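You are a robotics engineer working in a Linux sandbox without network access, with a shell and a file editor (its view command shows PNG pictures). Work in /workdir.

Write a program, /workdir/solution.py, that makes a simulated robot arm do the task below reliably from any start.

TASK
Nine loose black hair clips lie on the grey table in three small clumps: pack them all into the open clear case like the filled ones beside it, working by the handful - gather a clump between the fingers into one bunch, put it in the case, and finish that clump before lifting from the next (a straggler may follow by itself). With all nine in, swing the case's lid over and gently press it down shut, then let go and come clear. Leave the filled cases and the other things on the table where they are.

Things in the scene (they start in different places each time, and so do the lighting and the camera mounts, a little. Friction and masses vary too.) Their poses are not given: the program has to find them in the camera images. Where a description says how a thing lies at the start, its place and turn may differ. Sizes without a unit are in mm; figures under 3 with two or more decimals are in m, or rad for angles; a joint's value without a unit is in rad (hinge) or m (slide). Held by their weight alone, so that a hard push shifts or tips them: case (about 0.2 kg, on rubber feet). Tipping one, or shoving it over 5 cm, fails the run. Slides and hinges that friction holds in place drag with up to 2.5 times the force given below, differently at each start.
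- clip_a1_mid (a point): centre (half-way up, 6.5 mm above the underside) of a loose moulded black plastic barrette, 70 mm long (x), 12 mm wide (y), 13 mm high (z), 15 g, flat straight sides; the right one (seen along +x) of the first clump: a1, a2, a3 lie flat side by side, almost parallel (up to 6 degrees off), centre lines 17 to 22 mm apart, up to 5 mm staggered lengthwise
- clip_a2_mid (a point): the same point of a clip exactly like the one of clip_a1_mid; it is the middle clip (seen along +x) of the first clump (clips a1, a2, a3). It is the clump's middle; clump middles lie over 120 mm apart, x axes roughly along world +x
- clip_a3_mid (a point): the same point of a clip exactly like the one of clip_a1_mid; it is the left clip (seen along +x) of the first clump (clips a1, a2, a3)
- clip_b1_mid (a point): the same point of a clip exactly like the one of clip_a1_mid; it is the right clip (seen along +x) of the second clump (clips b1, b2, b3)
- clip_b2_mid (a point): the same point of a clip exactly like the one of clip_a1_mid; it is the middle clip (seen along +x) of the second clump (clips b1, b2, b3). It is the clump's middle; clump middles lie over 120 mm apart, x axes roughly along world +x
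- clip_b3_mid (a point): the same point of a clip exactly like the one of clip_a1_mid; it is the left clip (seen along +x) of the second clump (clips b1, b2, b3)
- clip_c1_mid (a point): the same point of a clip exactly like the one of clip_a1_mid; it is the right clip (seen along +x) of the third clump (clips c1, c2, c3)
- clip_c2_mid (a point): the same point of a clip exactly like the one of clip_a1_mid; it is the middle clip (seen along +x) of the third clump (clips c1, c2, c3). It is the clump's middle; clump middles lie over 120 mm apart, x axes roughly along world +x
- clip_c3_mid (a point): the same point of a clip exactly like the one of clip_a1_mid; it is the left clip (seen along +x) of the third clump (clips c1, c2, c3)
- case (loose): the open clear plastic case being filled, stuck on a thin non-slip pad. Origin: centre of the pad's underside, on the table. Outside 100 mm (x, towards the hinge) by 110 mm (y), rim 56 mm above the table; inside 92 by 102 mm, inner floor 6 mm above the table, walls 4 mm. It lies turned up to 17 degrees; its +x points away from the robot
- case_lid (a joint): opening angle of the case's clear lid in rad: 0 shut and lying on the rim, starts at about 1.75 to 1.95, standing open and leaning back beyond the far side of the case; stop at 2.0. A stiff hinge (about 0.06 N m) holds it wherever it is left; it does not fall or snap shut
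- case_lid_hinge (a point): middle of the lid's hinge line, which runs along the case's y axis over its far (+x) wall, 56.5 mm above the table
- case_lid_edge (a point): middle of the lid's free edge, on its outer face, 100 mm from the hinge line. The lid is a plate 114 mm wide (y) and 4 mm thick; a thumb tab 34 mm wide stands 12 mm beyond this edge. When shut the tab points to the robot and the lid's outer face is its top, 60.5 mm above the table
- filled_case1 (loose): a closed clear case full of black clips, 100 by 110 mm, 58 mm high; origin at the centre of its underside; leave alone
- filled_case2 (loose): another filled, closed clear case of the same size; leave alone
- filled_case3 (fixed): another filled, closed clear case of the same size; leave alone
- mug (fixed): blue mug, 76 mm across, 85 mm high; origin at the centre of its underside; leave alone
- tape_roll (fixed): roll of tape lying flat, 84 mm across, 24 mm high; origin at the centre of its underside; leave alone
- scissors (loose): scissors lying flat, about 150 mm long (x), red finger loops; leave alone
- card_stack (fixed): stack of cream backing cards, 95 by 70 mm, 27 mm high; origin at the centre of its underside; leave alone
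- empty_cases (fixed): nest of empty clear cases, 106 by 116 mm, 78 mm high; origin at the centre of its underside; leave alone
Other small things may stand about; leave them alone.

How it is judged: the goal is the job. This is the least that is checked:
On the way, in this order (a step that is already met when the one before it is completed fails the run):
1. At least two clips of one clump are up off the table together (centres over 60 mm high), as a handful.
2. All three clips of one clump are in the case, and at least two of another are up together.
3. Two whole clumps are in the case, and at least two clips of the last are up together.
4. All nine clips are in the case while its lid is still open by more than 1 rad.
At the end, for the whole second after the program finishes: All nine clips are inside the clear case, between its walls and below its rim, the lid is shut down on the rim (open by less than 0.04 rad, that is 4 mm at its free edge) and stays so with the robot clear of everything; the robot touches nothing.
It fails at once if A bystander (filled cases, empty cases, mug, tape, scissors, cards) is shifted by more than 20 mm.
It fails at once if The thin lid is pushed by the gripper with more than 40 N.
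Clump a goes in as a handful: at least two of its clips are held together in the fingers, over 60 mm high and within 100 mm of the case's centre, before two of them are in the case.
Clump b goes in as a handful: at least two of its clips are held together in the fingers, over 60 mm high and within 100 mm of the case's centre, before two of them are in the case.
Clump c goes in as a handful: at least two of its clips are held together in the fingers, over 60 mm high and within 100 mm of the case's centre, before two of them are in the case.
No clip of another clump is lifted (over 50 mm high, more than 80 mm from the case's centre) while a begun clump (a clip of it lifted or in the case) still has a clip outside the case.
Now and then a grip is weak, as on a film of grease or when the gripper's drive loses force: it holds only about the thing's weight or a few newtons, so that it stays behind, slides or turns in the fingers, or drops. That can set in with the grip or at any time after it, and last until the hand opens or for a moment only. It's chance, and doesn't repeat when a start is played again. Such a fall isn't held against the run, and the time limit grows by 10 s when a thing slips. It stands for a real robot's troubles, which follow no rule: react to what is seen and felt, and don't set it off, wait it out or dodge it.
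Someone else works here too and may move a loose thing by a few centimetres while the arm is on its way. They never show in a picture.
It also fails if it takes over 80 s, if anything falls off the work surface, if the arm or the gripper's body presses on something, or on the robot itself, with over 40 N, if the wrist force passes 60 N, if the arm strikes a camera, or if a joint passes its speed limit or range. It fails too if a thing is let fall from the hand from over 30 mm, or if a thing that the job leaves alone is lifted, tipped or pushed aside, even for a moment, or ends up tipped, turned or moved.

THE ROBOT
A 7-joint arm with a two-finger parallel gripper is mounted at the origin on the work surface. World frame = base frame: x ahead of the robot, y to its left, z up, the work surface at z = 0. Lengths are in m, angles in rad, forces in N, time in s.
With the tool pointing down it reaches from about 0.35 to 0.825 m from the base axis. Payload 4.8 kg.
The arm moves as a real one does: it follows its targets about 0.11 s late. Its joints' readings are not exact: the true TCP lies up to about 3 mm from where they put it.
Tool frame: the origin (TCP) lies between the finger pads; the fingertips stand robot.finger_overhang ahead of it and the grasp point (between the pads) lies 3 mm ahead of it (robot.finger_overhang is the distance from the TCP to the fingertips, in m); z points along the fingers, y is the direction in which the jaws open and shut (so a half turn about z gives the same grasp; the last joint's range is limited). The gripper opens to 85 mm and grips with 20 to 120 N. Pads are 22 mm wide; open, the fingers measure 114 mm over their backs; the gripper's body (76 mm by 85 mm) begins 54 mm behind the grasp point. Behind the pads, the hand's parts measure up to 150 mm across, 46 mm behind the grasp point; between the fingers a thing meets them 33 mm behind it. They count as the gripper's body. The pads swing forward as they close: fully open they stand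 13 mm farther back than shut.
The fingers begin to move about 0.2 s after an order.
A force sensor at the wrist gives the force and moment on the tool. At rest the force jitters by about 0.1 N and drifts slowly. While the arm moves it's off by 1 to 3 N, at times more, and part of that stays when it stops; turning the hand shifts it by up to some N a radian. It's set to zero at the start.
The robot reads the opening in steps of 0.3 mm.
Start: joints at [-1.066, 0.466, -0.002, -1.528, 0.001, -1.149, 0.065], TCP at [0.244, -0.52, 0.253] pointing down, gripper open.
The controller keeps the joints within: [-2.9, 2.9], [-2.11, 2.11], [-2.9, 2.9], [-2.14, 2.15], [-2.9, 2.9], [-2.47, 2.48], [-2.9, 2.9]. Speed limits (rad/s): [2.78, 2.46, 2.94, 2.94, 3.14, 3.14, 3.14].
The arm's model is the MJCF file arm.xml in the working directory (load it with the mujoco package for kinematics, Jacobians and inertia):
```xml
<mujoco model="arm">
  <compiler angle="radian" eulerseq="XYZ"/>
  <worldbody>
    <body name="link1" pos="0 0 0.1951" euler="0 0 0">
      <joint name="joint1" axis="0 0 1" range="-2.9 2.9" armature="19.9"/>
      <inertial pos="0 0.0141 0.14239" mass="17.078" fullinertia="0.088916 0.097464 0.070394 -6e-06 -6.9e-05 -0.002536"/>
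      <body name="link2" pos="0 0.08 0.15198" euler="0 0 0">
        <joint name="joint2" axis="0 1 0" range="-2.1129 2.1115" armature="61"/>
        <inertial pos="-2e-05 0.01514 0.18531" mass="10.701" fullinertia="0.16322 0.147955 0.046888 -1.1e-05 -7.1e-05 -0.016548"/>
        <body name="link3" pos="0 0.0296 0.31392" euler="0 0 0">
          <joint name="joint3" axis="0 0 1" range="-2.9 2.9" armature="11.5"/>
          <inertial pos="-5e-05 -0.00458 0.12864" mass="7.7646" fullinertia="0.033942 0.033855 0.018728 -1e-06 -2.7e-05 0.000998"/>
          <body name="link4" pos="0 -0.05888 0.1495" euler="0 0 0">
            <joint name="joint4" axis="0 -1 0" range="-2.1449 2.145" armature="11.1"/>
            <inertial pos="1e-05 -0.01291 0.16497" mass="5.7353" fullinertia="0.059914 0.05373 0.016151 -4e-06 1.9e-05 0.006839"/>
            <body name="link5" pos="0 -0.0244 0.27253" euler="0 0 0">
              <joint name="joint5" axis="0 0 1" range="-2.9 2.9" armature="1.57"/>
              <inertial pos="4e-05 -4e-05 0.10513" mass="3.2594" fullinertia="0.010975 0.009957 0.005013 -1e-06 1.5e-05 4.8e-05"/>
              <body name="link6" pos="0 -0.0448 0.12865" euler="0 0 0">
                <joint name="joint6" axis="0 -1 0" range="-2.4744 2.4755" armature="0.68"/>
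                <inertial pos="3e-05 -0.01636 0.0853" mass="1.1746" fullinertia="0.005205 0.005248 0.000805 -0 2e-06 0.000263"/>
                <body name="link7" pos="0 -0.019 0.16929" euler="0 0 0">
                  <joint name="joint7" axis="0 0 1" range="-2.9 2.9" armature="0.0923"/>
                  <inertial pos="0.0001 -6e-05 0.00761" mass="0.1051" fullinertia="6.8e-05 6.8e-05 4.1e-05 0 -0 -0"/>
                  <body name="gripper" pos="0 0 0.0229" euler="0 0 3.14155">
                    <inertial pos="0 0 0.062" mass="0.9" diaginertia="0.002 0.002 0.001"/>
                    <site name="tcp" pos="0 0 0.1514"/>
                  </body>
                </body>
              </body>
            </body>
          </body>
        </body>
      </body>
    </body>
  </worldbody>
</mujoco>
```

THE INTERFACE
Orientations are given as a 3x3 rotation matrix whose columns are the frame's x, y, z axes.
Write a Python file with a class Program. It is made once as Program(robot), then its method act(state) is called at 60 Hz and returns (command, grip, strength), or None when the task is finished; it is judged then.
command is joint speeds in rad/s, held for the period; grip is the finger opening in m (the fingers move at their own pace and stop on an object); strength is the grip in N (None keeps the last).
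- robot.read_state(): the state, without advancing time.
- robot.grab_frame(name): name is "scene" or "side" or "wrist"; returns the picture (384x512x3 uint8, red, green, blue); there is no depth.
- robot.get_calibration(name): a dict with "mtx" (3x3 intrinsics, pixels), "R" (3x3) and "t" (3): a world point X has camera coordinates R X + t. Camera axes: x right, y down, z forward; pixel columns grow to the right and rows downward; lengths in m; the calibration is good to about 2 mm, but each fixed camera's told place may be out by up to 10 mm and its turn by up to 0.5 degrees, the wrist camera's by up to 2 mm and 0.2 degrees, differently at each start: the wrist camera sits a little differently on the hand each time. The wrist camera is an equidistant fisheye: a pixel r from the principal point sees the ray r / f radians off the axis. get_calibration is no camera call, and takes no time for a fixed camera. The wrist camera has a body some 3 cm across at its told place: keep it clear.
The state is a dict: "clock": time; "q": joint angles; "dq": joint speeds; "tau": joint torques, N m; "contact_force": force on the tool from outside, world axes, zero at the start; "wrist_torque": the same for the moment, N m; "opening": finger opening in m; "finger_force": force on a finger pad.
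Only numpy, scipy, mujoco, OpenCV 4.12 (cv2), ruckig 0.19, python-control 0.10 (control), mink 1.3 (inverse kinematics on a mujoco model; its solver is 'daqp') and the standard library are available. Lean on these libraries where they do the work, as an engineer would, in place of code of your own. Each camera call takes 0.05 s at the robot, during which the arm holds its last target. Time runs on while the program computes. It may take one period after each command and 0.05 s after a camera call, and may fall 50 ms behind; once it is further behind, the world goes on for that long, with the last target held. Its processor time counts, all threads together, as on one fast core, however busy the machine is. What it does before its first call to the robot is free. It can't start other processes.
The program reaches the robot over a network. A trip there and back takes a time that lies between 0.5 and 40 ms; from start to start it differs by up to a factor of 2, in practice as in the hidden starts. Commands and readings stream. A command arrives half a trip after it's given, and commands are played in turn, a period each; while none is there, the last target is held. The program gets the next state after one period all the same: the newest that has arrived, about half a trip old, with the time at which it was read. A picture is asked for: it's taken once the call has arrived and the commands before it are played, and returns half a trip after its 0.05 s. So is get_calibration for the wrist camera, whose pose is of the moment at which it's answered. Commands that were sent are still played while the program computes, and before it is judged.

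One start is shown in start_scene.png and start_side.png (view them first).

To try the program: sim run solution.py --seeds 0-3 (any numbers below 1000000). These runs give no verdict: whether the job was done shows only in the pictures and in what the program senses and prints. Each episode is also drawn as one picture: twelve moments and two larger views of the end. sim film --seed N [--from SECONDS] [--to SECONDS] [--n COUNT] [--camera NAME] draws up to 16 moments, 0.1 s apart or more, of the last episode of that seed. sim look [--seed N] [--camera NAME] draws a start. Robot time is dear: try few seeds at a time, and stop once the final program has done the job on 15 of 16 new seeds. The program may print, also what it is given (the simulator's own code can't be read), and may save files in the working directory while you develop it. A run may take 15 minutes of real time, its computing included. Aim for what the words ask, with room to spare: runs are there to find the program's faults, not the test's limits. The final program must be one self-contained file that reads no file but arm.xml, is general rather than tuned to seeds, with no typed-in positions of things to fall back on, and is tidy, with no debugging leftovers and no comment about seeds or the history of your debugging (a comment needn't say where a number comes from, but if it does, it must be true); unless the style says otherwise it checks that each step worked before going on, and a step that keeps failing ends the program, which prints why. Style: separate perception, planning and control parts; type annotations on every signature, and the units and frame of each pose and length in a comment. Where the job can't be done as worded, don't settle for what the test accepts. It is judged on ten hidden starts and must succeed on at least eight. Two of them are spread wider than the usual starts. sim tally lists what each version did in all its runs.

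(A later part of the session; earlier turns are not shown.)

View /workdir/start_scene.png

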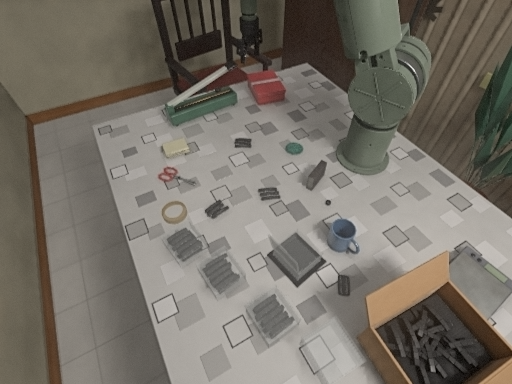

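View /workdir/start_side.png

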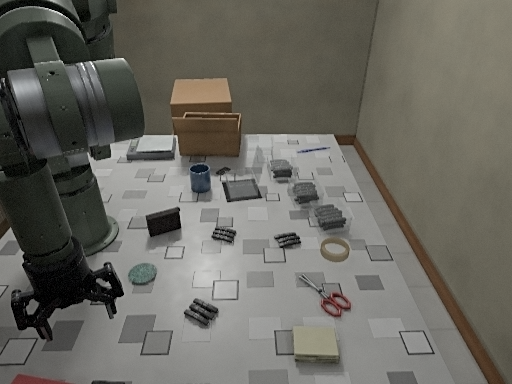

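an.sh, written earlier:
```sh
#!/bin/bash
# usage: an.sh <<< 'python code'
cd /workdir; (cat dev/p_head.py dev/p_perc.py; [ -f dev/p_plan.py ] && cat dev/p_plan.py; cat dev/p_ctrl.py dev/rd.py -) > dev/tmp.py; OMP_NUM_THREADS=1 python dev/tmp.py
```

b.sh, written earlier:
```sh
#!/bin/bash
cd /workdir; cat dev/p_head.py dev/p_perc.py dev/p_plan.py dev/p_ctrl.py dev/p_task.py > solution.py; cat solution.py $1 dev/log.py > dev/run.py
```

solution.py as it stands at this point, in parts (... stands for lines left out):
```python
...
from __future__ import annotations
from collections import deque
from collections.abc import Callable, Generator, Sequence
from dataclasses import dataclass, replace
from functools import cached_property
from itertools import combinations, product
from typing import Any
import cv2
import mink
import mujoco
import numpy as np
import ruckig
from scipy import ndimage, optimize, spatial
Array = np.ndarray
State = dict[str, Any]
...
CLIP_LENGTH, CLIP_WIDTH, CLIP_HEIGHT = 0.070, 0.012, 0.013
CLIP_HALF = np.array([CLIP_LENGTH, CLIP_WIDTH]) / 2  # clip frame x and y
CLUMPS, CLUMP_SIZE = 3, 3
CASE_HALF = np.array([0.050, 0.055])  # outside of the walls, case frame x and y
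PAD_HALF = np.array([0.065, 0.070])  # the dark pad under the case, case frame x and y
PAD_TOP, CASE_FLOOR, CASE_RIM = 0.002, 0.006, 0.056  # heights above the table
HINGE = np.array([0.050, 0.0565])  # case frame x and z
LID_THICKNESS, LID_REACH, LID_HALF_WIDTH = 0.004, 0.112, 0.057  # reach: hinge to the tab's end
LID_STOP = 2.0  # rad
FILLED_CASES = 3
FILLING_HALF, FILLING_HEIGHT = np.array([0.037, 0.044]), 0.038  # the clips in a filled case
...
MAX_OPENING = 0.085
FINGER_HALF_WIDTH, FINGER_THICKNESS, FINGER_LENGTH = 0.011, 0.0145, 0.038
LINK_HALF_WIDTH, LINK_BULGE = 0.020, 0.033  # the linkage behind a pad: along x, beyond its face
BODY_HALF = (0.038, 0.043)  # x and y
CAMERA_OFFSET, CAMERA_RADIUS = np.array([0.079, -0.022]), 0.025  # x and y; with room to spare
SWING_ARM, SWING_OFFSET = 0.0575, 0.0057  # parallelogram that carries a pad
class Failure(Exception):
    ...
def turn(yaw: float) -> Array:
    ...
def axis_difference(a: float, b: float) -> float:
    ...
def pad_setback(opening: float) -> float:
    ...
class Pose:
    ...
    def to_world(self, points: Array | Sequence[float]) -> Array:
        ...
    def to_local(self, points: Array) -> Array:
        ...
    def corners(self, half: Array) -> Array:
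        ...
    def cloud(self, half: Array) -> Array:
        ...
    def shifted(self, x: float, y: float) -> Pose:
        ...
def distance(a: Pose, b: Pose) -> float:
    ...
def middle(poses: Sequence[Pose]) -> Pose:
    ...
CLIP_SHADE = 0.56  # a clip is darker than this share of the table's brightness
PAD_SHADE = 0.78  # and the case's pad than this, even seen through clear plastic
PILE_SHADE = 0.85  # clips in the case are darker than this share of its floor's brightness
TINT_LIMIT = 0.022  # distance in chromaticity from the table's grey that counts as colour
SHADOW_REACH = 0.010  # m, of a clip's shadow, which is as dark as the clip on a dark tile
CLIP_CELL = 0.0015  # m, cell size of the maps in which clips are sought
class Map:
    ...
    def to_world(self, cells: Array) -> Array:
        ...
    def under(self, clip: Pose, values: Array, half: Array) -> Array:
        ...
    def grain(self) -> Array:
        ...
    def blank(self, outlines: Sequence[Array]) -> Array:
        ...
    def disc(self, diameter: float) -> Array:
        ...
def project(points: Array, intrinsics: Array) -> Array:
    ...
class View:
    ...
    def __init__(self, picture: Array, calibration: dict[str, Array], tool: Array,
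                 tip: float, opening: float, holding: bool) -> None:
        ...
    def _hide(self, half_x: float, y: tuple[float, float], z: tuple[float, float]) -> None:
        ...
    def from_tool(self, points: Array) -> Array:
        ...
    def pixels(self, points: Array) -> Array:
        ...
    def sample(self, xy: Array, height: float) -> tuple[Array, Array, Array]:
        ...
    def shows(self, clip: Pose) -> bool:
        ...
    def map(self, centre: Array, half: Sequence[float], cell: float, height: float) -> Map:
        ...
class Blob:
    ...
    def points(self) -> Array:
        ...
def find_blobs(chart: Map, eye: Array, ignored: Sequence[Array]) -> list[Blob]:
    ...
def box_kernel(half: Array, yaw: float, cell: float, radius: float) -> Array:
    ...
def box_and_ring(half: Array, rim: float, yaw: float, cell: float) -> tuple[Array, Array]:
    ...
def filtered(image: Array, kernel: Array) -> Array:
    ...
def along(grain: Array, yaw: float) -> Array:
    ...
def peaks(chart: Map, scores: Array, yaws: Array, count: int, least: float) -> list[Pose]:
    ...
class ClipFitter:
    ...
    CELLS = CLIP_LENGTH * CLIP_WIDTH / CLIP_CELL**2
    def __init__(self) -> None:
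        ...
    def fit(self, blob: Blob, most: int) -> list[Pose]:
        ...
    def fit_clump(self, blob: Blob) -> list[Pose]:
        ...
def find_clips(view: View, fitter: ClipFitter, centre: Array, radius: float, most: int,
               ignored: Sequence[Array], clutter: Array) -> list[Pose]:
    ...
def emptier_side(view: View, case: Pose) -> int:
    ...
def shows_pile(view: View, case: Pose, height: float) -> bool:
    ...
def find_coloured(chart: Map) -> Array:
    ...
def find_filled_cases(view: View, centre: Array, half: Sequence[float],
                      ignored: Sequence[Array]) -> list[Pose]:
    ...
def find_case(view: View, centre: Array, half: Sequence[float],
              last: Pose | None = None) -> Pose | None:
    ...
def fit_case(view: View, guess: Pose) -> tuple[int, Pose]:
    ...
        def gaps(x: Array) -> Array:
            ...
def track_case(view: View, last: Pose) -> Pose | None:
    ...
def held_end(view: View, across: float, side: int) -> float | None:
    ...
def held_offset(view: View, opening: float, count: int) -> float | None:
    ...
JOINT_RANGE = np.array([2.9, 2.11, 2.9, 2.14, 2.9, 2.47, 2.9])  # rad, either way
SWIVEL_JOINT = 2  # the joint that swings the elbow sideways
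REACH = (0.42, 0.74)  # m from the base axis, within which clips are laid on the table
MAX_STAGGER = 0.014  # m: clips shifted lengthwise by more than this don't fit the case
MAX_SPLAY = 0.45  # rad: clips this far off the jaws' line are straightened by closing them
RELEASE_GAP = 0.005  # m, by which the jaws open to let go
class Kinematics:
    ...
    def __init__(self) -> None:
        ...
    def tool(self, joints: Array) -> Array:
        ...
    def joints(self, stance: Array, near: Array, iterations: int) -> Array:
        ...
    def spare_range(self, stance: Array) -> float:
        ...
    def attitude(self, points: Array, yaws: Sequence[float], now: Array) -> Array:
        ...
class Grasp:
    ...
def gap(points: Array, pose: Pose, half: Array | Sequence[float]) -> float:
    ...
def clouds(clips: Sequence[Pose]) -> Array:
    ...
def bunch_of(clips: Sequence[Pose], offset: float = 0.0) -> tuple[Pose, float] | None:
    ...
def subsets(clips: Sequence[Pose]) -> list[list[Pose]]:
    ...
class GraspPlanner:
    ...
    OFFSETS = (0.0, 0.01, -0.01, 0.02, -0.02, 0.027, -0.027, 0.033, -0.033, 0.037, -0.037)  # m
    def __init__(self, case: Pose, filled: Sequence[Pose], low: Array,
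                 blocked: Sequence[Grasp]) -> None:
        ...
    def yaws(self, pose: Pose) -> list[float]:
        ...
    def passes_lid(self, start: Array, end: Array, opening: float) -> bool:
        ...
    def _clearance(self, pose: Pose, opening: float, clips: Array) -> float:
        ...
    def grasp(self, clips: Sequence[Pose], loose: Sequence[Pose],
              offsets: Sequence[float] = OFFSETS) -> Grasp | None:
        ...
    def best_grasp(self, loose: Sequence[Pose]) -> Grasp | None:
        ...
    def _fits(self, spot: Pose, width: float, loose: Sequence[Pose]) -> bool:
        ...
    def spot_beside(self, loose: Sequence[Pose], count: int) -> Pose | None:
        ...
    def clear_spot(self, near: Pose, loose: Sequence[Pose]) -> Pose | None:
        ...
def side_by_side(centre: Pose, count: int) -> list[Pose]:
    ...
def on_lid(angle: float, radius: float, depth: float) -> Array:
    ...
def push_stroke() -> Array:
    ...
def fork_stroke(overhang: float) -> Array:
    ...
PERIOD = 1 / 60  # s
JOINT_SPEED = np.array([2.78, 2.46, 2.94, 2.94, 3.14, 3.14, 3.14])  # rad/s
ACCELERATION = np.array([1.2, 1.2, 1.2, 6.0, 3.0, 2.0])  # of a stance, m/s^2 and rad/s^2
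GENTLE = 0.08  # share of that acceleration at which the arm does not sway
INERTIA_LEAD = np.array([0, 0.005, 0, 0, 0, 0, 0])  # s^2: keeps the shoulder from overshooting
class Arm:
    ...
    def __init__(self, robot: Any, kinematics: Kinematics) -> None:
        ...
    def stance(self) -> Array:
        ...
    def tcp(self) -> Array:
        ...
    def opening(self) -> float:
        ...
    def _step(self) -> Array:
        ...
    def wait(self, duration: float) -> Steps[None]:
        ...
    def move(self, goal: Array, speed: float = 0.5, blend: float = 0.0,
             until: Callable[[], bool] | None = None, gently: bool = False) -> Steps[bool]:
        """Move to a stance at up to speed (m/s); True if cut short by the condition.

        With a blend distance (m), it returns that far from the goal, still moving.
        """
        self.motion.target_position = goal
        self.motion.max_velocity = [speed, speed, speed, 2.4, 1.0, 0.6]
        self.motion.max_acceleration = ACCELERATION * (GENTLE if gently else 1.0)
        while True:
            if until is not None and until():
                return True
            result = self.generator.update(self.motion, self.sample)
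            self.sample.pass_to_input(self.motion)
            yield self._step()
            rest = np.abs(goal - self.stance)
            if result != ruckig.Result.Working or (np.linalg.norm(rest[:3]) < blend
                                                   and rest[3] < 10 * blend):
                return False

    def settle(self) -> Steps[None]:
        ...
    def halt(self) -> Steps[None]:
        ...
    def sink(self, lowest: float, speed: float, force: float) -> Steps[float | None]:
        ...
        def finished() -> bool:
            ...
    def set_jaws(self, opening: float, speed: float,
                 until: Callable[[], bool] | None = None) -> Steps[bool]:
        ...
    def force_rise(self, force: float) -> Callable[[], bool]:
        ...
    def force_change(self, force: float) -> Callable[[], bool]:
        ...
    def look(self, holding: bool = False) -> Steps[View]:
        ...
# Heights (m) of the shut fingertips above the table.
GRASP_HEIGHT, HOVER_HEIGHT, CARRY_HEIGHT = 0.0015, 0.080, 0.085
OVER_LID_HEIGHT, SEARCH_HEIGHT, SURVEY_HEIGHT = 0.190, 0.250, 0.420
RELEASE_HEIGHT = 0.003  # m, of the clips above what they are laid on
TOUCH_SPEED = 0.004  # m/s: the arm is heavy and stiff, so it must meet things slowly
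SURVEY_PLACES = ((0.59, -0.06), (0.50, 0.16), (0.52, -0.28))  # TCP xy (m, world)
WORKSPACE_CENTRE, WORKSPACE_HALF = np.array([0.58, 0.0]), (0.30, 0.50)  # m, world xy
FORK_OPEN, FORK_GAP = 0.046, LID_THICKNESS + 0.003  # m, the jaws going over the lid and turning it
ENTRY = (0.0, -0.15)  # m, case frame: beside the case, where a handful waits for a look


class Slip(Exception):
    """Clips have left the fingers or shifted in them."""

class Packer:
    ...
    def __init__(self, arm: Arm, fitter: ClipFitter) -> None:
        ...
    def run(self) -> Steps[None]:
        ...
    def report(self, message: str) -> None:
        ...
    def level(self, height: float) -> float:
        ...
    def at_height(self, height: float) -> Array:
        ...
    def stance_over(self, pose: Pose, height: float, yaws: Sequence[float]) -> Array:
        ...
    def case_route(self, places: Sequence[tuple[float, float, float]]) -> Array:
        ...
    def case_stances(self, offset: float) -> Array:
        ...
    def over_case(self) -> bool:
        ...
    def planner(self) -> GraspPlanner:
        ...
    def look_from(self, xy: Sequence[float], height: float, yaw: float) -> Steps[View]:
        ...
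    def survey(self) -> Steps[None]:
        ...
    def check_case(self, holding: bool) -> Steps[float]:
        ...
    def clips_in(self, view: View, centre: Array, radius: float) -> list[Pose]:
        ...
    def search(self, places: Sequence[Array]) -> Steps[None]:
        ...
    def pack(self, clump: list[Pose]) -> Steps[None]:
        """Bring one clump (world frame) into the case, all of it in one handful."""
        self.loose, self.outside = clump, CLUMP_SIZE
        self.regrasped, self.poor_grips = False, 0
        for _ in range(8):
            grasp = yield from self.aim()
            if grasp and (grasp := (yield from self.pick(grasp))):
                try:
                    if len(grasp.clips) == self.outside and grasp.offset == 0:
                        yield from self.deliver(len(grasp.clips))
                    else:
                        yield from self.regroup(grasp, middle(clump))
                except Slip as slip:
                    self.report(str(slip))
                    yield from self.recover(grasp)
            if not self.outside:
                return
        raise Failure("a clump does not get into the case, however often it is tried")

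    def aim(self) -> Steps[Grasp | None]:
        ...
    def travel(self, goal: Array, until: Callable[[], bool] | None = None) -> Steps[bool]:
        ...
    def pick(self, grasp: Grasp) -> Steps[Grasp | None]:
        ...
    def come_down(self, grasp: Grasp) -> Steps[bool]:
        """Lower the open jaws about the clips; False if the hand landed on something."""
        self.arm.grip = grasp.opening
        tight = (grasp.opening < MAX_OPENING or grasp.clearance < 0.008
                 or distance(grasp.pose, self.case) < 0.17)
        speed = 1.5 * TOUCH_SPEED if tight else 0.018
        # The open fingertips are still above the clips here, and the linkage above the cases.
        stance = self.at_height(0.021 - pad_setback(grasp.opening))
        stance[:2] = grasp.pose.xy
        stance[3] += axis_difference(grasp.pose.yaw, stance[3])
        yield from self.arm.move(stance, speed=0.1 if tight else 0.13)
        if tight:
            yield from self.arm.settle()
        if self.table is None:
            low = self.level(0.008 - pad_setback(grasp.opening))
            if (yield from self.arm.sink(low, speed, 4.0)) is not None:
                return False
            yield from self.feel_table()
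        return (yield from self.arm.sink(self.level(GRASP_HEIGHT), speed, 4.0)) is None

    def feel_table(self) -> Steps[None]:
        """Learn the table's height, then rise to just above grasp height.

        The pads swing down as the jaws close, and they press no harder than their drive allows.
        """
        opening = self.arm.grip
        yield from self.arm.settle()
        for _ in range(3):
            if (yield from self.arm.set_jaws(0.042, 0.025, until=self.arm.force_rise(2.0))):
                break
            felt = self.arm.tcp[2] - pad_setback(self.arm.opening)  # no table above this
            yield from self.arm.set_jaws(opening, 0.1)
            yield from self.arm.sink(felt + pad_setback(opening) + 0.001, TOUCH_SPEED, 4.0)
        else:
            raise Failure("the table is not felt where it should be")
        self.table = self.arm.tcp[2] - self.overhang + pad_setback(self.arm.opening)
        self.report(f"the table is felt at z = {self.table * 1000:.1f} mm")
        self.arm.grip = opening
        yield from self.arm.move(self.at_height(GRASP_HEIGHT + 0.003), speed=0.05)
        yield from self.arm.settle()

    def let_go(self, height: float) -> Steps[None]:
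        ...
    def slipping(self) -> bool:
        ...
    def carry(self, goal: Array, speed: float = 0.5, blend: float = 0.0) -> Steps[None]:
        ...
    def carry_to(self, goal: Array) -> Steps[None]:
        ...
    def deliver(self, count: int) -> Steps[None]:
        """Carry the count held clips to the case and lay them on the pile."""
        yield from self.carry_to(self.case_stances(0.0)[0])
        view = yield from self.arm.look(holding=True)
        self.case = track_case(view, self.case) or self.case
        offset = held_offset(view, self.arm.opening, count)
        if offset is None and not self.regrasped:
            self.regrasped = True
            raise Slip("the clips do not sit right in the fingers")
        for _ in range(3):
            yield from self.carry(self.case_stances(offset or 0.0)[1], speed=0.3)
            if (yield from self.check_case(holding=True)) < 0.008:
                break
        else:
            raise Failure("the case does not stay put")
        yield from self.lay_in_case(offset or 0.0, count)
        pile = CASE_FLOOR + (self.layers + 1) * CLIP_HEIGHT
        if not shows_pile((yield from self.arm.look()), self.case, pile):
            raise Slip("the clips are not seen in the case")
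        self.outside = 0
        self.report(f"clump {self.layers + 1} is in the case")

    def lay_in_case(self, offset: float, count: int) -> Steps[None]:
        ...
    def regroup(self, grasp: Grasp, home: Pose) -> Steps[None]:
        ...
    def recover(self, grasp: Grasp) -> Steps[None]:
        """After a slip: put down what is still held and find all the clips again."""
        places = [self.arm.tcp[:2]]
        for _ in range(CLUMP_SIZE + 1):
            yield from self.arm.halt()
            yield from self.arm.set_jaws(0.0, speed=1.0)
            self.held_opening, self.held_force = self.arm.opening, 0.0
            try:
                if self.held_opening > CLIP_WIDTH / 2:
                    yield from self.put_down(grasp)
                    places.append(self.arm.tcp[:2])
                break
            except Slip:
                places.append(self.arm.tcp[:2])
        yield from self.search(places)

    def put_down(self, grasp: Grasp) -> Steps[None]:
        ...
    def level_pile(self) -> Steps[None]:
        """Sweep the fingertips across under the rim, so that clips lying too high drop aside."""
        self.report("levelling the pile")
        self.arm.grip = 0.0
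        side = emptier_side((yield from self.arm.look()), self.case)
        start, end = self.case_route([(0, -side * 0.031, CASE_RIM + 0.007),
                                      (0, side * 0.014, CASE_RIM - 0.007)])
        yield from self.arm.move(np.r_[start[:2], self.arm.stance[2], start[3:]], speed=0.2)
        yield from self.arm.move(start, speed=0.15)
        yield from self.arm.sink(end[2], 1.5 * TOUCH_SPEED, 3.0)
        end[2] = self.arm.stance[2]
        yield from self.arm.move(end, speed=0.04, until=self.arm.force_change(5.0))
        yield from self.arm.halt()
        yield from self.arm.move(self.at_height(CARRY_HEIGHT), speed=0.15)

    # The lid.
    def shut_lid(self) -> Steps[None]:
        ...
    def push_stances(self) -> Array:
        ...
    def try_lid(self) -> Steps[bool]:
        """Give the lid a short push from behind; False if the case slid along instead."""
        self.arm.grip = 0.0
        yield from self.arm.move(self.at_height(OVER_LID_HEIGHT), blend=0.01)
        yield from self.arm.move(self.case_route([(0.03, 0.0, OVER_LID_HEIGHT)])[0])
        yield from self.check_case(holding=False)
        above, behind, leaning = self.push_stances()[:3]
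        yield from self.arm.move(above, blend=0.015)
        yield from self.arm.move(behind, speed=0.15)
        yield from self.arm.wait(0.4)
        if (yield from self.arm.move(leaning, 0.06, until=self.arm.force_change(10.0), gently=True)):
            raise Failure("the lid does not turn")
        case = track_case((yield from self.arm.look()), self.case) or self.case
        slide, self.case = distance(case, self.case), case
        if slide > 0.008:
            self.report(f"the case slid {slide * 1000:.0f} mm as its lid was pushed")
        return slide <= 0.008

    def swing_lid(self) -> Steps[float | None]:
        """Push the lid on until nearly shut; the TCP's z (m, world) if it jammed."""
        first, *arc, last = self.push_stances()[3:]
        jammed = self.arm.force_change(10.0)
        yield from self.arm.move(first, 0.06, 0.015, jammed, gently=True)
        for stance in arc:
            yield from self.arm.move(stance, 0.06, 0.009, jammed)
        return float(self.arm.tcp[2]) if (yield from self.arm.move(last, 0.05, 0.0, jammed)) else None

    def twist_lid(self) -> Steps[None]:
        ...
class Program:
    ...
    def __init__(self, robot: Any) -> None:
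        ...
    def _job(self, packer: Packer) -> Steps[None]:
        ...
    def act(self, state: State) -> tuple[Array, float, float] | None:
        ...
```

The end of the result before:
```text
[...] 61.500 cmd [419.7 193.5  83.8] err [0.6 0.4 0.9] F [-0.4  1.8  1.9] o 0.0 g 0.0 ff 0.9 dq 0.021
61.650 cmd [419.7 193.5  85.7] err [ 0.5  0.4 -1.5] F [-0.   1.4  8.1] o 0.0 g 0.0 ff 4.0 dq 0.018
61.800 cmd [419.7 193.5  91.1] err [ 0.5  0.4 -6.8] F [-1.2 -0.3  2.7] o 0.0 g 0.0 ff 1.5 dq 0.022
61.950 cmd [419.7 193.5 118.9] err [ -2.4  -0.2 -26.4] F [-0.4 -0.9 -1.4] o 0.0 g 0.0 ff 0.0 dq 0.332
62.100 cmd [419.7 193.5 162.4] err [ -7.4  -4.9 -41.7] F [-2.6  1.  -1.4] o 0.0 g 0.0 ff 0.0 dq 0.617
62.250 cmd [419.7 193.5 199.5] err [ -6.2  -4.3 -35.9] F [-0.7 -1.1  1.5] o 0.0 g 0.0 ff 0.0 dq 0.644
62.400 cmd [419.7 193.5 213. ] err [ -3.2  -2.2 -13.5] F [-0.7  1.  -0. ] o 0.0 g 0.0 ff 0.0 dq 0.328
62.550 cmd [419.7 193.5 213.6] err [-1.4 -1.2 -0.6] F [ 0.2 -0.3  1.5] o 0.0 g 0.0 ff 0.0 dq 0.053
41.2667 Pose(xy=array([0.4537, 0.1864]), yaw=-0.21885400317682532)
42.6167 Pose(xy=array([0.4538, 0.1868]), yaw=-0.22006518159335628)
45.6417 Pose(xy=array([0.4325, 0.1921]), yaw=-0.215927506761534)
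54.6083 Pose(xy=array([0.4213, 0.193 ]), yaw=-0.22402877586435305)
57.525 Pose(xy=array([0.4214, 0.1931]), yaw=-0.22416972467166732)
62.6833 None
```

```bash
cd /workdir && python - <<'E'
exec(open('dev/ed.py').read())
p='dev/p_task.py'; s=open(p).read()
s=sub(s,'''        yield from self.arm.halt()
        yield from self.arm.wait(0.25)

''','''        yield from self.arm.halt()
        yield from self.arm.wait(0.25)
        yield from self.arm.move(self.at_height(OVER_LID_HEIGHT), speed=0.2)

''')
s=sub(s,'''        if (yield from self.arm.move(leaning, 0.06, until=self.arm.force_change(10.0), gently=True)):
            raise Failure("the lid does not turn")''','''        jammed = self.arm.force_change(10.0)
        if (yield from self.arm.move(leaning, 0.06, until=jammed, gently=True)):
            raise Failure("the lid does not turn")''')
s=sub(s,'''        return float(self.arm.tcp[2]) if (yield from self.arm.move(last, 0.05, 0.0, jammed)) else None
''','''        stopped = yield from self.arm.move(last, 0.05, until=jammed)
        return float(self.arm.tcp[2]) if stopped else None
''')
s=sub(s,'''        slide, self.case = distance(case, self.case), case
        if slide > 0.008:
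            self.report(f"the case slid {slide * 1000:.0f} mm as its lid was pushed")
        return slide <= 0.008
''','''        slide, self.case = distance(case, self.case), case
        if slide < 0.008:
            return True
        self.report(f"the case slid {slide * 1000:.0f} mm as its lid was pushed")
        return False
''')
s=sub(s,"FORK_OPEN, FORK_GAP = 0.046, LID_THICKNESS + 0.003  # m, the jaws going over the lid and turning it","FORK_OPEN, FORK_GAP = 0.046, 0.007  # m, the jaws as they slide onto the lid and as they turn it")
open(p,'w').write(s)
E
dev/b.sh; awk 'length>100{print FILENAME": "FNR": "length}' solution.py; python - <<'E'
import ast,re
src=open('/workdir/solution.py').read(); t=ast.parse(src)
for n in ast.walk(t):
    if isinstance(n,ast.FunctionDef):
        if n.returns is None or any(a.annotation is None and a.arg!='self' for a in n.args.args): print('annot',n.name)
        if not ast.get_docstring(n) and n.name!='__init__': print('doc',n.name)
names={n.name for n in ast.walk(t) if isinstance(n,(ast.FunctionDef,ast.ClassDef))}|{n.id for n in ast.walk(t) if isinstance(n,ast.Name)}|{a.asname or a.name for n in ast.walk(t) if isinstance(n,(ast.Import,ast.ImportFrom)) for a in n.names}|{n.attr for n in ast.walk(t) if isinstance(n,ast.Attribute) and isinstance(n.ctx,ast.Store)}
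print([n for n in names if len(re.findall(r'\b'+n+r'\b',src))<2])
E
grep -n "print(\|seed" solution.py; sim run solution.py --seeds 100-103
```

```text
['synchronization', 'current_acceleration', 'act', 'annotations', 'Program', 'current_velocity', 'target_position', 'max_jerk', 'print', 'next', 'max_acceleration', 'max_velocity']
940:        print(f"{self.arm.state['clock']:5.1f} s: {message}")
seed 100: ran (51.33 s, 1.59 s of it while the program computed)
  peaks (forces smoothed over 0.04 s; joint_speed as a share of its limit): {'wrist_N': 32.98, 'joint_speed': 0.72}
  printed:
      1.6 s: case at [0.444 0.258], clumps at [ 0.54  -0.119], [ 0.526 -0.23 ], [0.576 0.049]
      6.9 s: the table is felt at z = 1.8 mm
     16.9 s: clump 1 is in the case
     28.6 s: clump 2 is in the case
     40.5 s: clump 3 is in the case
     49.8 s: the lid came to rest -0.3 mm above its shut height
     50.0 s: all clips are packed and the lid is shut
seed 101: ran (54.93 s, 1.87 s of it while the program computed)
  peaks (forces smoothed over 0.04 s; joint_speed as a share of its limit): {'wrist_N': 32.83, 'joint_speed': 0.77}
  printed:
      1.6 s: case at [0.439 0.138], clumps at [ 0.542 -0.243], [ 0.515 -0.069], [ 0.636 -0.077]
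      7.1 s: the table is felt at z = 1.6 mm
     17.2 s: clump 1 is in the case
     30.0 s: clump 2 is in the case
     41.8 s: clump 3 is in the case
     53.5 s: the lid came to rest 0.3 mm above its shut height
     53.6 s: all clips are packed and the lid is shut
seed 102: ran (53.26 s, 1.68 s of it while the program computed)
  peaks (forces smoothed over 0.04 s; joint_speed as a share of its limit): {'wrist_N': 32.11, 'joint_speed': 0.7}; upsets: ['case was moved 26 mm at 10.7 s']
  printed:
      1.6 s: case at [0.433 0.245], clumps at [ 0.492 -0.316], [ 0.626 -0.191], [ 0.527 -0.067]
      7.2 s: the table is felt at z = 1.5 mm
     17.6 s: clump 1 is in the case
     29.5 s: clump 2 is in the case
     42.5 s: clump 3 is in the case
     51.8 s: the lid came to rest 0.2 mm above its shut height
     52.0 s: all clips are packed and the lid is shut
seed 103: ran (14.51 s, 1.13 s of it while the program computed)
  peaks (forces smoothed over 0.04 s; joint_speed as a share of its limit): {'wrist_N': 1.77, 'joint_speed': 0.54}; upsets: ['case was moved 18 mm at 3.6 s']
  printed:
      1.6 s: case at [0.523 0.087], clumps at [ 0.61  -0.244], [ 0.512 -0.052], [ 0.542 -0.155]
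     13.2 s: giving up: the table is not felt where it should be
seed 100 drawn, picture: /workdir/pics/film_45_100.png
seed 101 drawn, picture: /workdir/pics/film_45_101.png
seed 102 drawn, picture: /workdir/pics/film_45_102.png
seed 103 drawn, picture: /workdir/pics/film_45_103.png
4 run
```

```bash
cd /workdir && sim run dev/run.py --seeds 103 | head -8; dev/an.sh <<'E'
S,T=load()
trace(T,4,14,12)
sheet([overlay(l,sc=1.4) for l in S[:2]],2)
print([(o,round(pad_setback(o/1e3)*1e3,1)) for o in (36,38,40,42,50,55,60,65,70,85)])
E
```

View /workdir/pics/v0.png

```text
seed 103: ran (14.6 s, 1.16 s of it while the program computed)
  peaks (forces smoothed over 0.04 s; joint_speed as a share of its limit): {'wrist_N': 1.77, 'joint_speed': 0.54}; upsets: ['case was moved 18 mm at 3.6 s']
  printed:
    data/log_0.4259.pkl
      1.6 s: case at [0.523 0.087], clumps at [ 0.61  -0.244], [ 0.512 -0.052], [ 0.542 -0.155]
     13.2 s: giving up: the table is not felt where it should be
seed 103 drawn, picture: /workdir/pics/film_46_103.png
1 run
4.058 cmd [513.6 -54.6 144.9] err [ 4.1 -1.8 32.2] F [-0.7  1.7 -1.4] o 84.9 g 85.0 ff 0.0 dq 0.526
4.258 cmd [513.2 -54.5 106.6] err [ 3.4 -1.6 23.4] F [-0.6 -0.4 -1.2] o 84.9 g 85.0 ff 0.0 dq 0.472
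4.458 cmd [513.  -54.5 102. ] err [ 0.7 -1.4  1. ] F [ 0.2  0.6 -1. ] o 84.9 g 85.0 ff 0.0 dq 0.087
4.867 cmd [513.  -54.5 101.9] err [1.  0.1 0.9] F [ 0.1  0.3 -0.2] o 84.9 g 62.7 ff 0.0 dq 0.014
5.067 cmd [513.5 -54.6  89. ] err [ 1.8  0.2 12.5] F [-0.8 -0.4  0.4] o 81.5 g 62.7 ff 0.0 dq 0.131
5.267 cmd [514.3 -54.8  69. ] err [ 2.1  0.4 15.7] F [-0.2  1.3  0.3] o 62.8 g 62.7 ff 0.0 dq 0.224
5.467 cmd [515. -55.  49.] err [-0.9  0.7 10.2] F [ 0.6  0.6 -0.3] o 62.8 g 62.7 ff 0.0 dq 0.211
5.667 cmd [515.5 -55.1  37.3] err [0.2 0.8 4.4] F [-0.6  0.4  0. ] o 62.8 g 62.7 ff 0.0 dq 0.136
5.867 cmd [515.5 -55.1  37.3] err [0.7 0.8 0.5] F [-0.4  0.8  0.2] o 62.8 g 62.7 ff 0.0 dq 0.003
6.067 cmd [515.5 -55.1  36.4] err [0.9 0.7 1.3] F [-0.4  0.5  0.4] o 62.8 g 62.7 ff 0.0 dq 0.009
6.267 cmd [515.5 -55.1  35.2] err [1.7 0.7 2.5] F [-0.5  0.5  0.3] o 62.8 g 62.7 ff 0.0 dq 0.012
6.467 cmd [515.5 -55.1  34. ] err [1.5 0.7 2. ] F [-0.3  1.   0.2] o 62.8 g 62.7 ff 0.0 dq 0.024
6.667 cmd [515.5 -55.1  32.8] err [1.1 0.7 1.1] F [-0.4  0.  -0.1] o 62.8 g 62.7 ff 0.0 dq 0.014
6.867 cmd [515.5 -55.1  31.6] err [0.7 0.5 1.2] F [-0.4  0.6  0.2] o 62.8 g 62.7 ff 0.0 dq 0.013
7.067 cmd [515.5 -55.1  30.4] err [0.4 0.1 1.2] F [-0.2  0.7  0. ] o 62.8 g 62.7 ff 0.0 dq 0.011
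7.267 cmd [515.5 -55.1  29.2] err [ 0.3 -0.3  1.1] F [-0.   0.5 -0.1] o 62.8 g 62.7 ff 0.0 dq 0.013
7.467 cmd [515.5 -55.1  28. ] err [ 0.4 -0.5  1.2] F [-0.1  0.9 -0. ] o 62.8 g 62.7 ff 0.0 dq 0.011
7.667 cmd [515.5 -55.1  26.8] err [ 0.5 -0.5  1.3] F [0.  0.4 0.2] o 62.8 g 62.7 ff 0.0 dq 0.013
7.867 cmd [515.5 -55.1  25.6] err [ 0.6 -0.5  1.3] F [-0.   0.5  0.1] o 62.8 g 62.7 ff 0.0 dq 0.011
8.067 cmd [515.5 -55.1  24.4] err [ 0.7 -0.5  1.3] F [-0.4  0.2 -0.2] o 62.8 g 62.7 ff 0.0 dq 0.012
8.267 cmd [515.5 -55.1  24.3] err [ 0.8 -0.5  0.3] F [-0.3  0.2  0. ] o 62.8 g 62.7 ff 0.0 dq 0.013
8.467 cmd [515.5 -55.1  24.3] err [ 0.7 -0.2  0. ] F [-0.4  0.3  0. ] o 62.8 g 61.1 ff 0.0 dq 0.001
8.667 cmd [515.5 -55.1  24.3] err [ 0.7 -0.2  0. ] F [-0.4  0.3 -0.1] o 61.6 g 56.1 ff 0.0 dq 0.001
8.867 cmd [515.5 -55.1  24.3] err [ 0.7 -0.2  0. ] F [-0.3  0.3 -0.1] o 56.8 g 51.1 ff 0.0 dq 0.003
9.067 cmd [515.5 -55.1  24.3] err [ 0.7 -0.2  0. ] F [-0.2  0.4 -0. ] o 51.6 g 46.1 ff 0.0 dq 0.001
9.267 cmd [515.5 -55.1  24.3] err [ 0.7 -0.2  0. ] F [-0.3  0.4 -0. ] o 46.8 g 42.0 ff 0.0 dq 0.002
9.467 cmd [515.5 -55.1  24.3] err [ 0.7 -0.2  0. ] F [-0.3  0.4  0. ] o 42.0 g 42.0 ff 0.1 dq 0.002
9.667 cmd [515.5 -55.1  24.3] err [ 0.7 -0.2  0. ] F [-0.3  0.5  0.1] o 42.0 g 57.0 ff 0.1 dq 0.001
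9.867 cmd [515.5 -55.1  24.3] err [ 0.7 -0.2  0. ] F [-0.3  0.4  0.1] o 54.4 g 62.7 ff 0.0 dq 0.000
10.067 cmd [515.5 -55.1  29.2] err [ 0.7 -0.2 -5. ] F [-0.3  0.4 -0. ] o 62.8 g 61.3 ff 0.0 dq 0.001
10.267 cmd [515.5 -55.1  29.2] err [ 0.8 -0.2  0.3] F [-0.2  0.2  0.8] o 61.9 g 56.3 ff 0.0 dq 0.054
10.467 cmd [515.5 -55.1  29.2] err [ 1.4 -0.3  2. ] F [-0.4  0.7 -0.2] o 56.8 g 51.3 ff 0.0 dq 0.003
10.667 cmd [515.5 -55.1  29.2] err [ 1.3 -0.3  2. ] F [-0.5  0.7 -0.1] o 51.9 g 46.3 ff 0.0 dq 0.001
10.867 cmd [515.5 -55.1  29.2] err [ 1.3 -0.2  2. ] F [-0.4  0.7 -0.1] o 46.8 g 42.0 ff 0.0 dq 0.001
11.067 cmd [515.5 -55.1  29.2] err [ 0.8 -0.2  1.2] F [-0.2  0.5 -0.1] o 42.0 g 42.0 ff 0.0 dq 0.013
11.267 cmd [515.5 -55.1  29.2] err [ 0.2 -0.2  0.3] F [-0.4  0.3 -0. ] o 42.0 g 57.0 ff 0.0 dq 0.002
11.467 cmd [515.5 -55.1  29.2] err [ 0.2 -0.2  0.3] F [-0.4  0.6  0.2] o 54.4 g 62.7 ff 0.0 dq 0.001
11.667 cmd [515.5 -55.1  35. ] err [ 0.2 -0.2 -5.5] F [-0.4  0.6 -0.1] o 62.8 g 61.3 ff 0.0 dq 0.001
11.867 cmd [515.5 -55.1  35. ] err [-2.1 -0.4 -2.9] F [-0.1  0.3 -0.8] o 61.9 g 56.3 ff 0.0 dq 0.037
12.067 cmd [515.5 -55.1  35. ] err [-0.5  0.  -0.4] F [-0.1 -0.1 -0.5] o 56.8 g 51.3 ff 0.0 dq 0.011
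12.267 cmd [515.5 -55.1  35. ] err [-0.3  0.  -0.1] F [-0.3  0.4 -0.3] o 51.9 g 46.3 ff 0.0 dq 0.002
12.467 cmd [515.5 -55.1  35. ] err [-0.3  0.  -0.1] F [-0.2  0.4 -0.3] o 46.8 g 42.0 ff 0.0 dq 0.001
12.667 cmd [515.5 -55.1  35. ] err [-0.3  0.  -0.1] F [-0.3  0.4 -0.3] o 42.0 g 42.0 ff 0.0 dq 0.002
12.867 cmd [515.5 -55.1  35. ] err [-0.1  0.   0.3] F [-0.3  0.6 -0.3] o 42.0 g 57.0 ff 0.0 dq 0.005
13.067 cmd [515.5 -55.1  35. ] err [0.  0.  0.5] F [-0.2  0.5 -0.3] o 54.4 g 62.7 ff 0.0 dq 0.002
[(36, 1.0), (38, 1.3), (40, 1.5), (42, 1.8), (50, 3.1), (55, 4.0), (60, 5.1), (65, 6.3), (70, 7.7), (85, 13.0)]
```

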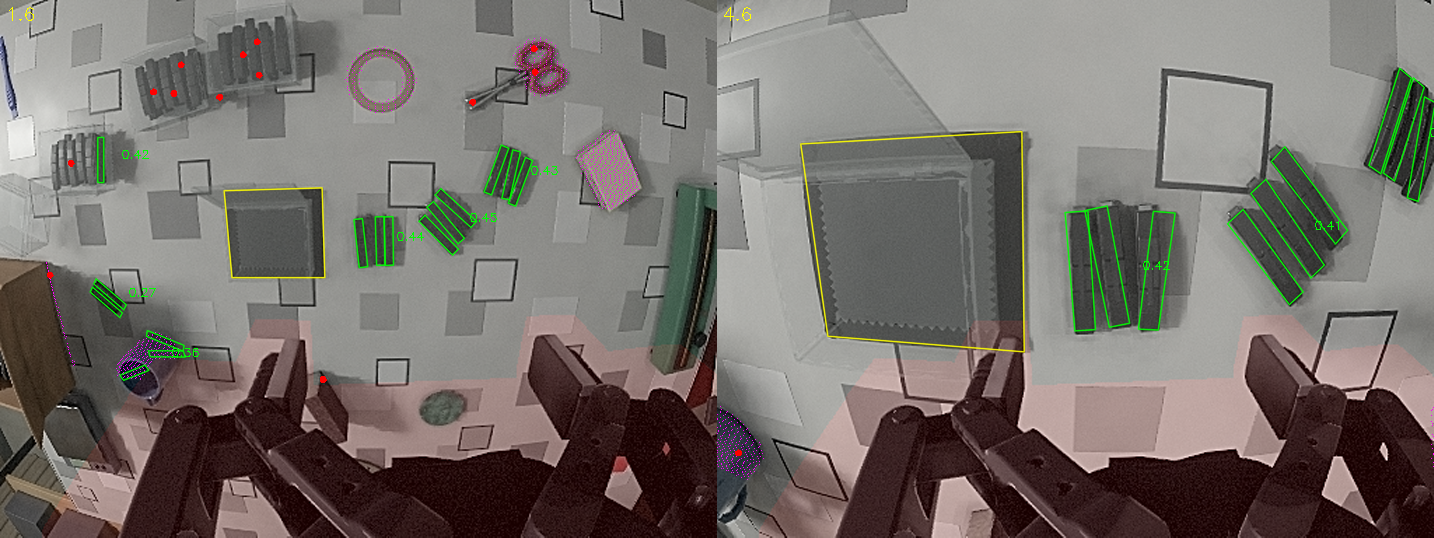

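```bash
cd /workdir && python - <<'E'
exec(open('dev/ed.py').read())
p='dev/p_task.py'; s=open(p).read()
i=s.index('        for _ in range(3):\n            if (yield from self.arm.set_jaws(0.042'); j=s.index('        self.report(f"the table is felt')
s=s[:i]+'''        while True:
            touched = yield from self.arm.set_jaws(0.040, 0.025, until=self.arm.force_rise(2.0))
            tips = self.arm.tcp[2] - self.overhang + pad_setback(self.arm.opening)  # m, world z
            if touched:
                break
            tries += 1
            if tips < -0.005 or tries > 8:
                raise Failure("the table is not felt where it should be")
            yield from self.arm.set_jaws(opening, 0.1)
            lower = self.level(tips + 0.0005 - pad_setback(opening))
            yield from self.arm.sink(lower, 1.5 * TOUCH_SPEED, 4.0)
            yield from self.arm.settle()
        self.table = tips
'''.replace("while True:","for _ in range(8):").replace('''            if touched:
                break
            tries += 1
            if tips < -0.005 or tries > 8:
                raise Failure("the table is not felt where it should be")
''','''            if touched:
                break
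''').replace('''        self.table = tips
''','''        else:
            raise Failure("the table is not felt where it should be")
        self.table = tips
''')+s[j:]
s=sub(s,"low = self.level(0.008 - pad_setback(grasp.opening))","low = self.level((0.006 if tight else 0.008) - pad_setback(grasp.opening))")
open(p,'w').write(s)
E
dev/b.sh; grep -n "def feel_table" -A26 solution.py; sim run dev/run.py --seeds 103 | head -14; dev/an.sh <<'E'
S,T=load()
print(fpeaks(T))
trace(T,8,14,12)
out=[]
for k in recent(34):
    S,T=load(k)
    for st,q,x,g in T[:900]:
        if st['contact_force'][2]>6 and st['opening']>.038: out.append(round((KIN.tool(st['q'])[2,3]-.022+pad_setback(st['opening']))*1e3,1)); break
print(sorted(out))
E
```

```text
1179:    def feel_table(self) -> Steps[None]:
1180-        """Learn the table's height, then rise to just above grasp height.
1181-
1182-        The pads swing down as the jaws close, and they press no harder than their drive allows.
1183-        """
1184-        opening = self.arm.grip
1185-        yield from self.arm.settle()
1186-        for _ in range(8):
1187-            touched = yield from self.arm.set_jaws(0.040, 0.025, until=self.arm.force_rise(2.0))
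1188-            tips = self.arm.tcp[2] - self.overhang + pad_setback(self.arm.opening)  # m, world z
1189-            if touched:
1190-                break
1191-            yield from self.arm.set_jaws(opening, 0.1)
1192-            lower = self.level(tips + 0.0005 - pad_setback(opening))
1193-            yield from self.arm.sink(lower, 1.5 * TOUCH_SPEED, 4.0)
1194-            yield from self.arm.settle()
1195-        else:
1196-            raise Failure("the table is not felt where it should be")
1197-        self.table = tips
1198-        self.report(f"the table is felt at z = {self.table * 1000:.1f} mm")
1199-        self.arm.grip = opening
1200-        yield from self.arm.move(self.at_height(GRASP_HEIGHT + 0.003), speed=0.05)
1201-        yield from self.arm.settle()
1202-
1203-    def let_go(self, height: float) -> Steps[None]:
1204-        """Open the jaws a little and rise to a height (m)."""
1205-        yield from self.arm.set_jaws(min(self.arm.opening + RELEASE_GAP, MAX_OPENING), speed=0.1)
seed 103: ran (55.64 s, 1.88 s of it while the program computed)
  peaks (forces smoothed over 0.04 s; joint_speed as a share of its limit): {'wrist_N': 15.74, 'joint_speed': 0.74}; upsets: ['case was moved 18 mm at 3.6 s']
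  printed:
    data/log_0.4259.pkl
      1.6 s: case at [0.523 0.087], clumps at [ 0.61  -0.244], [ 0.512 -0.052], [ 0.542 -0.155]
      9.9 s: the table is felt at z = 1.5 mm
     20.0 s: clump 1 is in the case
     33.4 s: clump 2 is in the case
     44.7 s: clump 3 is in the case
     54.1 s: the lid came to rest 0.0 mm above its shut height
     54.3 s: all clips are packed and the lid is shut
seed 103 drawn, picture: /workdir/pics/film_47_103.png
1 run
[(0.9, 6), (9.9, 6), (11.6, 18), (25.6, 15), (53.3, 11)]
8.075 cmd [515.5 -55.1  24.4] err [ 0.7 -0.5  1.3] F [-0.4  0.2 -0.1] o 62.8 g 62.7 ff 0.0 dq 0.012
8.275 cmd [515.5 -55.1  23.2] err [ 0.8 -0.5  1.3] F [-0.3  0.3 -0. ] o 62.8 g 62.7 ff 0.0 dq 0.013
8.475 cmd [515.5 -55.1  22. ] err [ 0.8 -0.2  1.3] F [-0.2  0.3  0.3] o 62.8 g 62.7 ff 0.0 dq 0.013
8.675 cmd [515.5 -55.1  22.3] err [ 0.8 -0.2  0.1] F [-0.4  0.4 -0.3] o 62.8 g 62.7 ff 0.0 dq 0.002
8.875 cmd [515.5 -55.1  22.3] err [ 0.8 -0.2  0.1] F [-0.4  0.4 -0.1] o 62.8 g 59.5 ff 0.0 dq 0.001
9.075 cmd [515.5 -55.1  22.3] err [ 0.8 -0.2  0.1] F [-0.4  0.4 -0.1] o 60.1 g 54.5 ff 0.0 dq 0.001
9.275 cmd [515.5 -55.1  22.3] err [ 0.8 -0.2  0.1] F [-0.4  0.4 -0. ] o 55.0 g 49.5 ff 0.0 dq 0.002
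9.475 cmd [515.5 -55.1  22.3] err [ 0.3 -0.2 -0.1] F [-0.3  0.4 -0.6] o 50.1 g 44.5 ff 0.0 dq 0.013
9.675 cmd [515.5 -55.1  22.3] err [-0.2 -0.2 -0.3] F [-0.3  0.7 -0.5] o 45.0 g 40.0 ff 0.0 dq 0.001
9.875 cmd [515.5 -55.1  22.3] err [-0.2 -0.3 -0.3] F [-1.  -3.4  3.4] o 40.2 g 62.7 ff 1.8 dq 0.005
10.075 cmd [515.5 -55.1  27.4] err [ 0.5 -0.2 -4.2] F [ 1.   0.9 -0.5] o 39.9 g 62.7 ff 0.0 dq 0.042
10.275 cmd [515.5 -55.1  28. ] err [-0.7 -0.2 -0.9] F [-0.5  0.   0. ] o 62.5 g 62.7 ff 0.0 dq 0.037
10.475 cmd [515.5 -55.1  27.4] err [ 0.  -0.2  1.5] F [-0.3  0.7 -0.2] o 62.8 g 62.7 ff 0.0 dq 0.002
10.675 cmd [515.5 -55.1  26.2] err [ 0.  -0.2  2.7] F [-0.3  0.7 -0.1] o 62.8 g 62.7 ff 0.0 dq 0.001
10.875 cmd [515.5 -55.1  25. ] err [-0.4 -0.2  3.1] F [-0.1  0.7 -0.2] o 62.8 g 62.7 ff 0.0 dq 0.024
11.075 cmd [515.5 -55.1  25. ] err [-1.  -0.2 -0. ] F [-0.2  0.4 -0.3] o 62.8 g 58.8 ff 0.0 dq 0.027
11.275 cmd [515.5 -55.1  25. ] err [-1.3 -0.2 -0.7] F [-0.5  0.4 -0.1] o 60.7 g 42.8 ff 0.0 dq 0.001
11.475 cmd [515.5 -55.1  25. ] err [-1.3 -0.2 -0.7] F [-0.6  0.5  0. ] o 44.7 g 26.8 ff 0.0 dq 0.002
11.675 cmd [515.5 -55.1  25.1] err [-1.2 -0.2 -0.6] F [-2.   0.6 15.4] o 35.3 g 0.0 ff 19.5 dq 0.002
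11.875 cmd [515.5 -55.1  36.8] err [ -0.5  -0.2 -11.2] F [-0.3  0.2 -1.8] o 35.3 g 0.0 ff 20.2 dq 0.067
12.075 cmd [515.5 -55.1  78.9] err [ -0.6   0.2 -29.1] F [ 0.4 -0.6 -2.1] o 35.3 g 0.0 ff 20.2 dq 0.424
12.275 cmd [516.2 -56.8 107. ] err [  0.1   1.6 -14.8] F [0.4 1.5 0.3] o 35.3 g 0.0 ff 20.2 dq 0.348
12.475 cmd [517.4 -60.  108.5] err [4.2 3.5 3.7] F [ 0.5  2.3 -0.6] o 35.3 g 0.0 ff 20.2 dq 0.867
12.675 cmd [518.6 -63.2 108.5] err [7.8 3.  4.2] F [1.7 1.8 0.8] o 35.3 g 0.0 ff 20.2 dq 1.990
12.875 cmd [519.8 -66.5 108.5] err [8.  2.9 3.1] F [-2.9  1.7 -0.5] o 35.3 g 0.0 ff 20.2 dq 2.302
13.075 cmd [520.9 -69.7 108.5] err [8.2 2.8 3.5] F [-0.6  0.2 -3.1] o 35.3 g 0.0 ff 20.2 dq 2.312
13.275 cmd [522.1 -72.9 108.5] err [8.  2.8 3.6] F [0.3 0.  0.7] o 35.3 g 0.0 ff 20.2 dq 2.314
13.475 cmd [523.3 -76.1 108.5] err [8.  2.7 3.5] F [-0.6  0.6 -0.7] o 35.3 g 0.0 ff 20.2 dq 2.053
13.675 cmd [524.5 -79.4 108.5] err [8.  2.7 3.5] F [-1.8 -1.9  0.6] o 35.3 g 0.0 ff 20.2 dq 0.964
13.875 cmd [525.1 -80.7 108.5] err [7.8 1.  3.1] F [-0.9 -0.4 -1.1] o 35.3 g 0.0 ff 20.2 dq 0.100
[np.float64(1.2), np.float64(1.3), np.float64(1.3), np.float64(1.3), np.float64(1.3), np.float64(1.3), np.float64(1.3), np.float64(1.3), np.float64(1.3), np.float64(1.4), np.float64(1.4), np.float64(1.5), np.float64(1.5), np.float64(1.5), np.float64(1.5), np.float64(1.6), np.float64(1.6), np.float64(1.6), np.float64(1.6), np.float64(1.6), np.float64(1.7), np.float64(1.7), np.float64(1.8), np.float64(2.1), np.float64(304.8), np.float64(416.2)]
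```

```bash
cd /workdir && sed -i 's/set_jaws(0.040, 0.025/set_jaws(0.042, 0.025/' dev/p_task.py && dev/b.sh && sim run solution.py --seeds 103-107
```

```text
seed 103: ran (57.8 s, 2.17 s of it while the program computed)
  peaks (forces smoothed over 0.04 s; joint_speed as a share of its limit): {'wrist_N': 34.59, 'joint_speed': 0.74}; upsets: ['case was moved 18 mm at 3.9 s']
  printed:
      1.6 s: case at [0.523 0.087], clumps at [ 0.61  -0.244], [ 0.512 -0.052], [ 0.542 -0.155]
     11.9 s: the table is felt at z = 1.5 mm
     22.2 s: clump 1 is in the case
     35.6 s: clump 2 is in the case
     46.9 s: clump 3 is in the case
     56.3 s: the lid came to rest 0.0 mm above its shut height
     56.5 s: all clips are packed and the lid is shut
seed 104: ran (53.36 s, 1.86 s of it while the program computed)
  peaks (forces smoothed over 0.04 s; joint_speed as a share of its limit): {'wrist_N': 29.89, 'joint_speed': 0.73}
  printed:
      1.6 s: case at [0.408 0.249], clumps at [ 0.569 -0.061], [ 0.675 -0.15 ], [ 0.432 -0.141]
      7.1 s: the table is felt at z = 1.6 mm
     17.6 s: clump 1 is in the case
     30.5 s: clump 2 is in the case
     42.5 s: clump 3 is in the case
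     51.9 s: the lid came to rest 0.2 mm above its shut height
     52.1 s: all clips are packed and the lid is shut
seed 105: ran (56.13 s, 2.64 s of it while the program computed)
  peaks (forces smoothed over 0.04 s; joint_speed as a share of its limit): {'wrist_N': 29.72, 'joint_speed': 0.74}; upsets: ['case was moved 29 mm at 6.2 s']
  printed:
      3.9 s: case at [0.497 0.238], clumps at [ 0.432 -0.331], [0.416 0.1  ], [ 0.672 -0.03 ]
      9.7 s: the table is felt at z = 1.3 mm
     19.9 s: clump 1 is in the case
     32.8 s: clump 2 is in the case
     45.4 s: clump 3 is in the case
     54.6 s: the lid came to rest 0.7 mm above its shut height
     54.8 s: all clips are packed and the lid is shut
seed 106: ran (55.98 s, 2.2 s of it while the program computed)
  peaks (forces smoothed over 0.04 s; joint_speed as a share of its limit): {'wrist_N': 30.06, 'joint_speed': 0.74}
  printed:
      1.6 s: case at [0.589 0.128], clumps at [ 0.56  -0.181], [0.578 0.003], [ 0.646 -0.095]
     12.3 s: the table is felt at z = 1.7 mm
     22.6 s: clump 1 is in the case
     33.8 s: clump 2 is in the case
     45.1 s: clump 3 is in the case
     54.5 s: the lid came to rest -0.0 mm above its shut height
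     54.7 s: all clips are packed and the lid is shut
seed 107: ran (53.06 s, 2.12 s of it while the program computed)
  peaks (forces smoothed over 0.04 s; joint_speed as a share of its limit): {'wrist_N': 30.07, 'joint_speed': 0.72}
  printed:
      1.6 s: case at [0.59  0.258], clumps at [ 0.548 -0.28 ], [ 0.503 -0.128], [ 0.537 -0.021]
      7.3 s: the table is felt at z = 1.6 mm
     17.6 s: clump 1 is in the case
     29.4 s: clump 2 is in the case
     42.3 s: clump 3 is in the case
     51.6 s: the lid came to rest 0.4 mm above its shut height
     51.8 s: all clips are packed and the lid is shut
seed 103 drawn, picture: /workdir/pics/film_52_103.png
seed 104 drawn, picture: /workdir/pics/film_52_104.png
seed 105 drawn, picture: /workdir/pics/film_52_105.png
seed 106 drawn, picture: /workdir/pics/film_52_106.png
seed 107 drawn, picture: /workdir/pics/film_52_107.png
5 run
```

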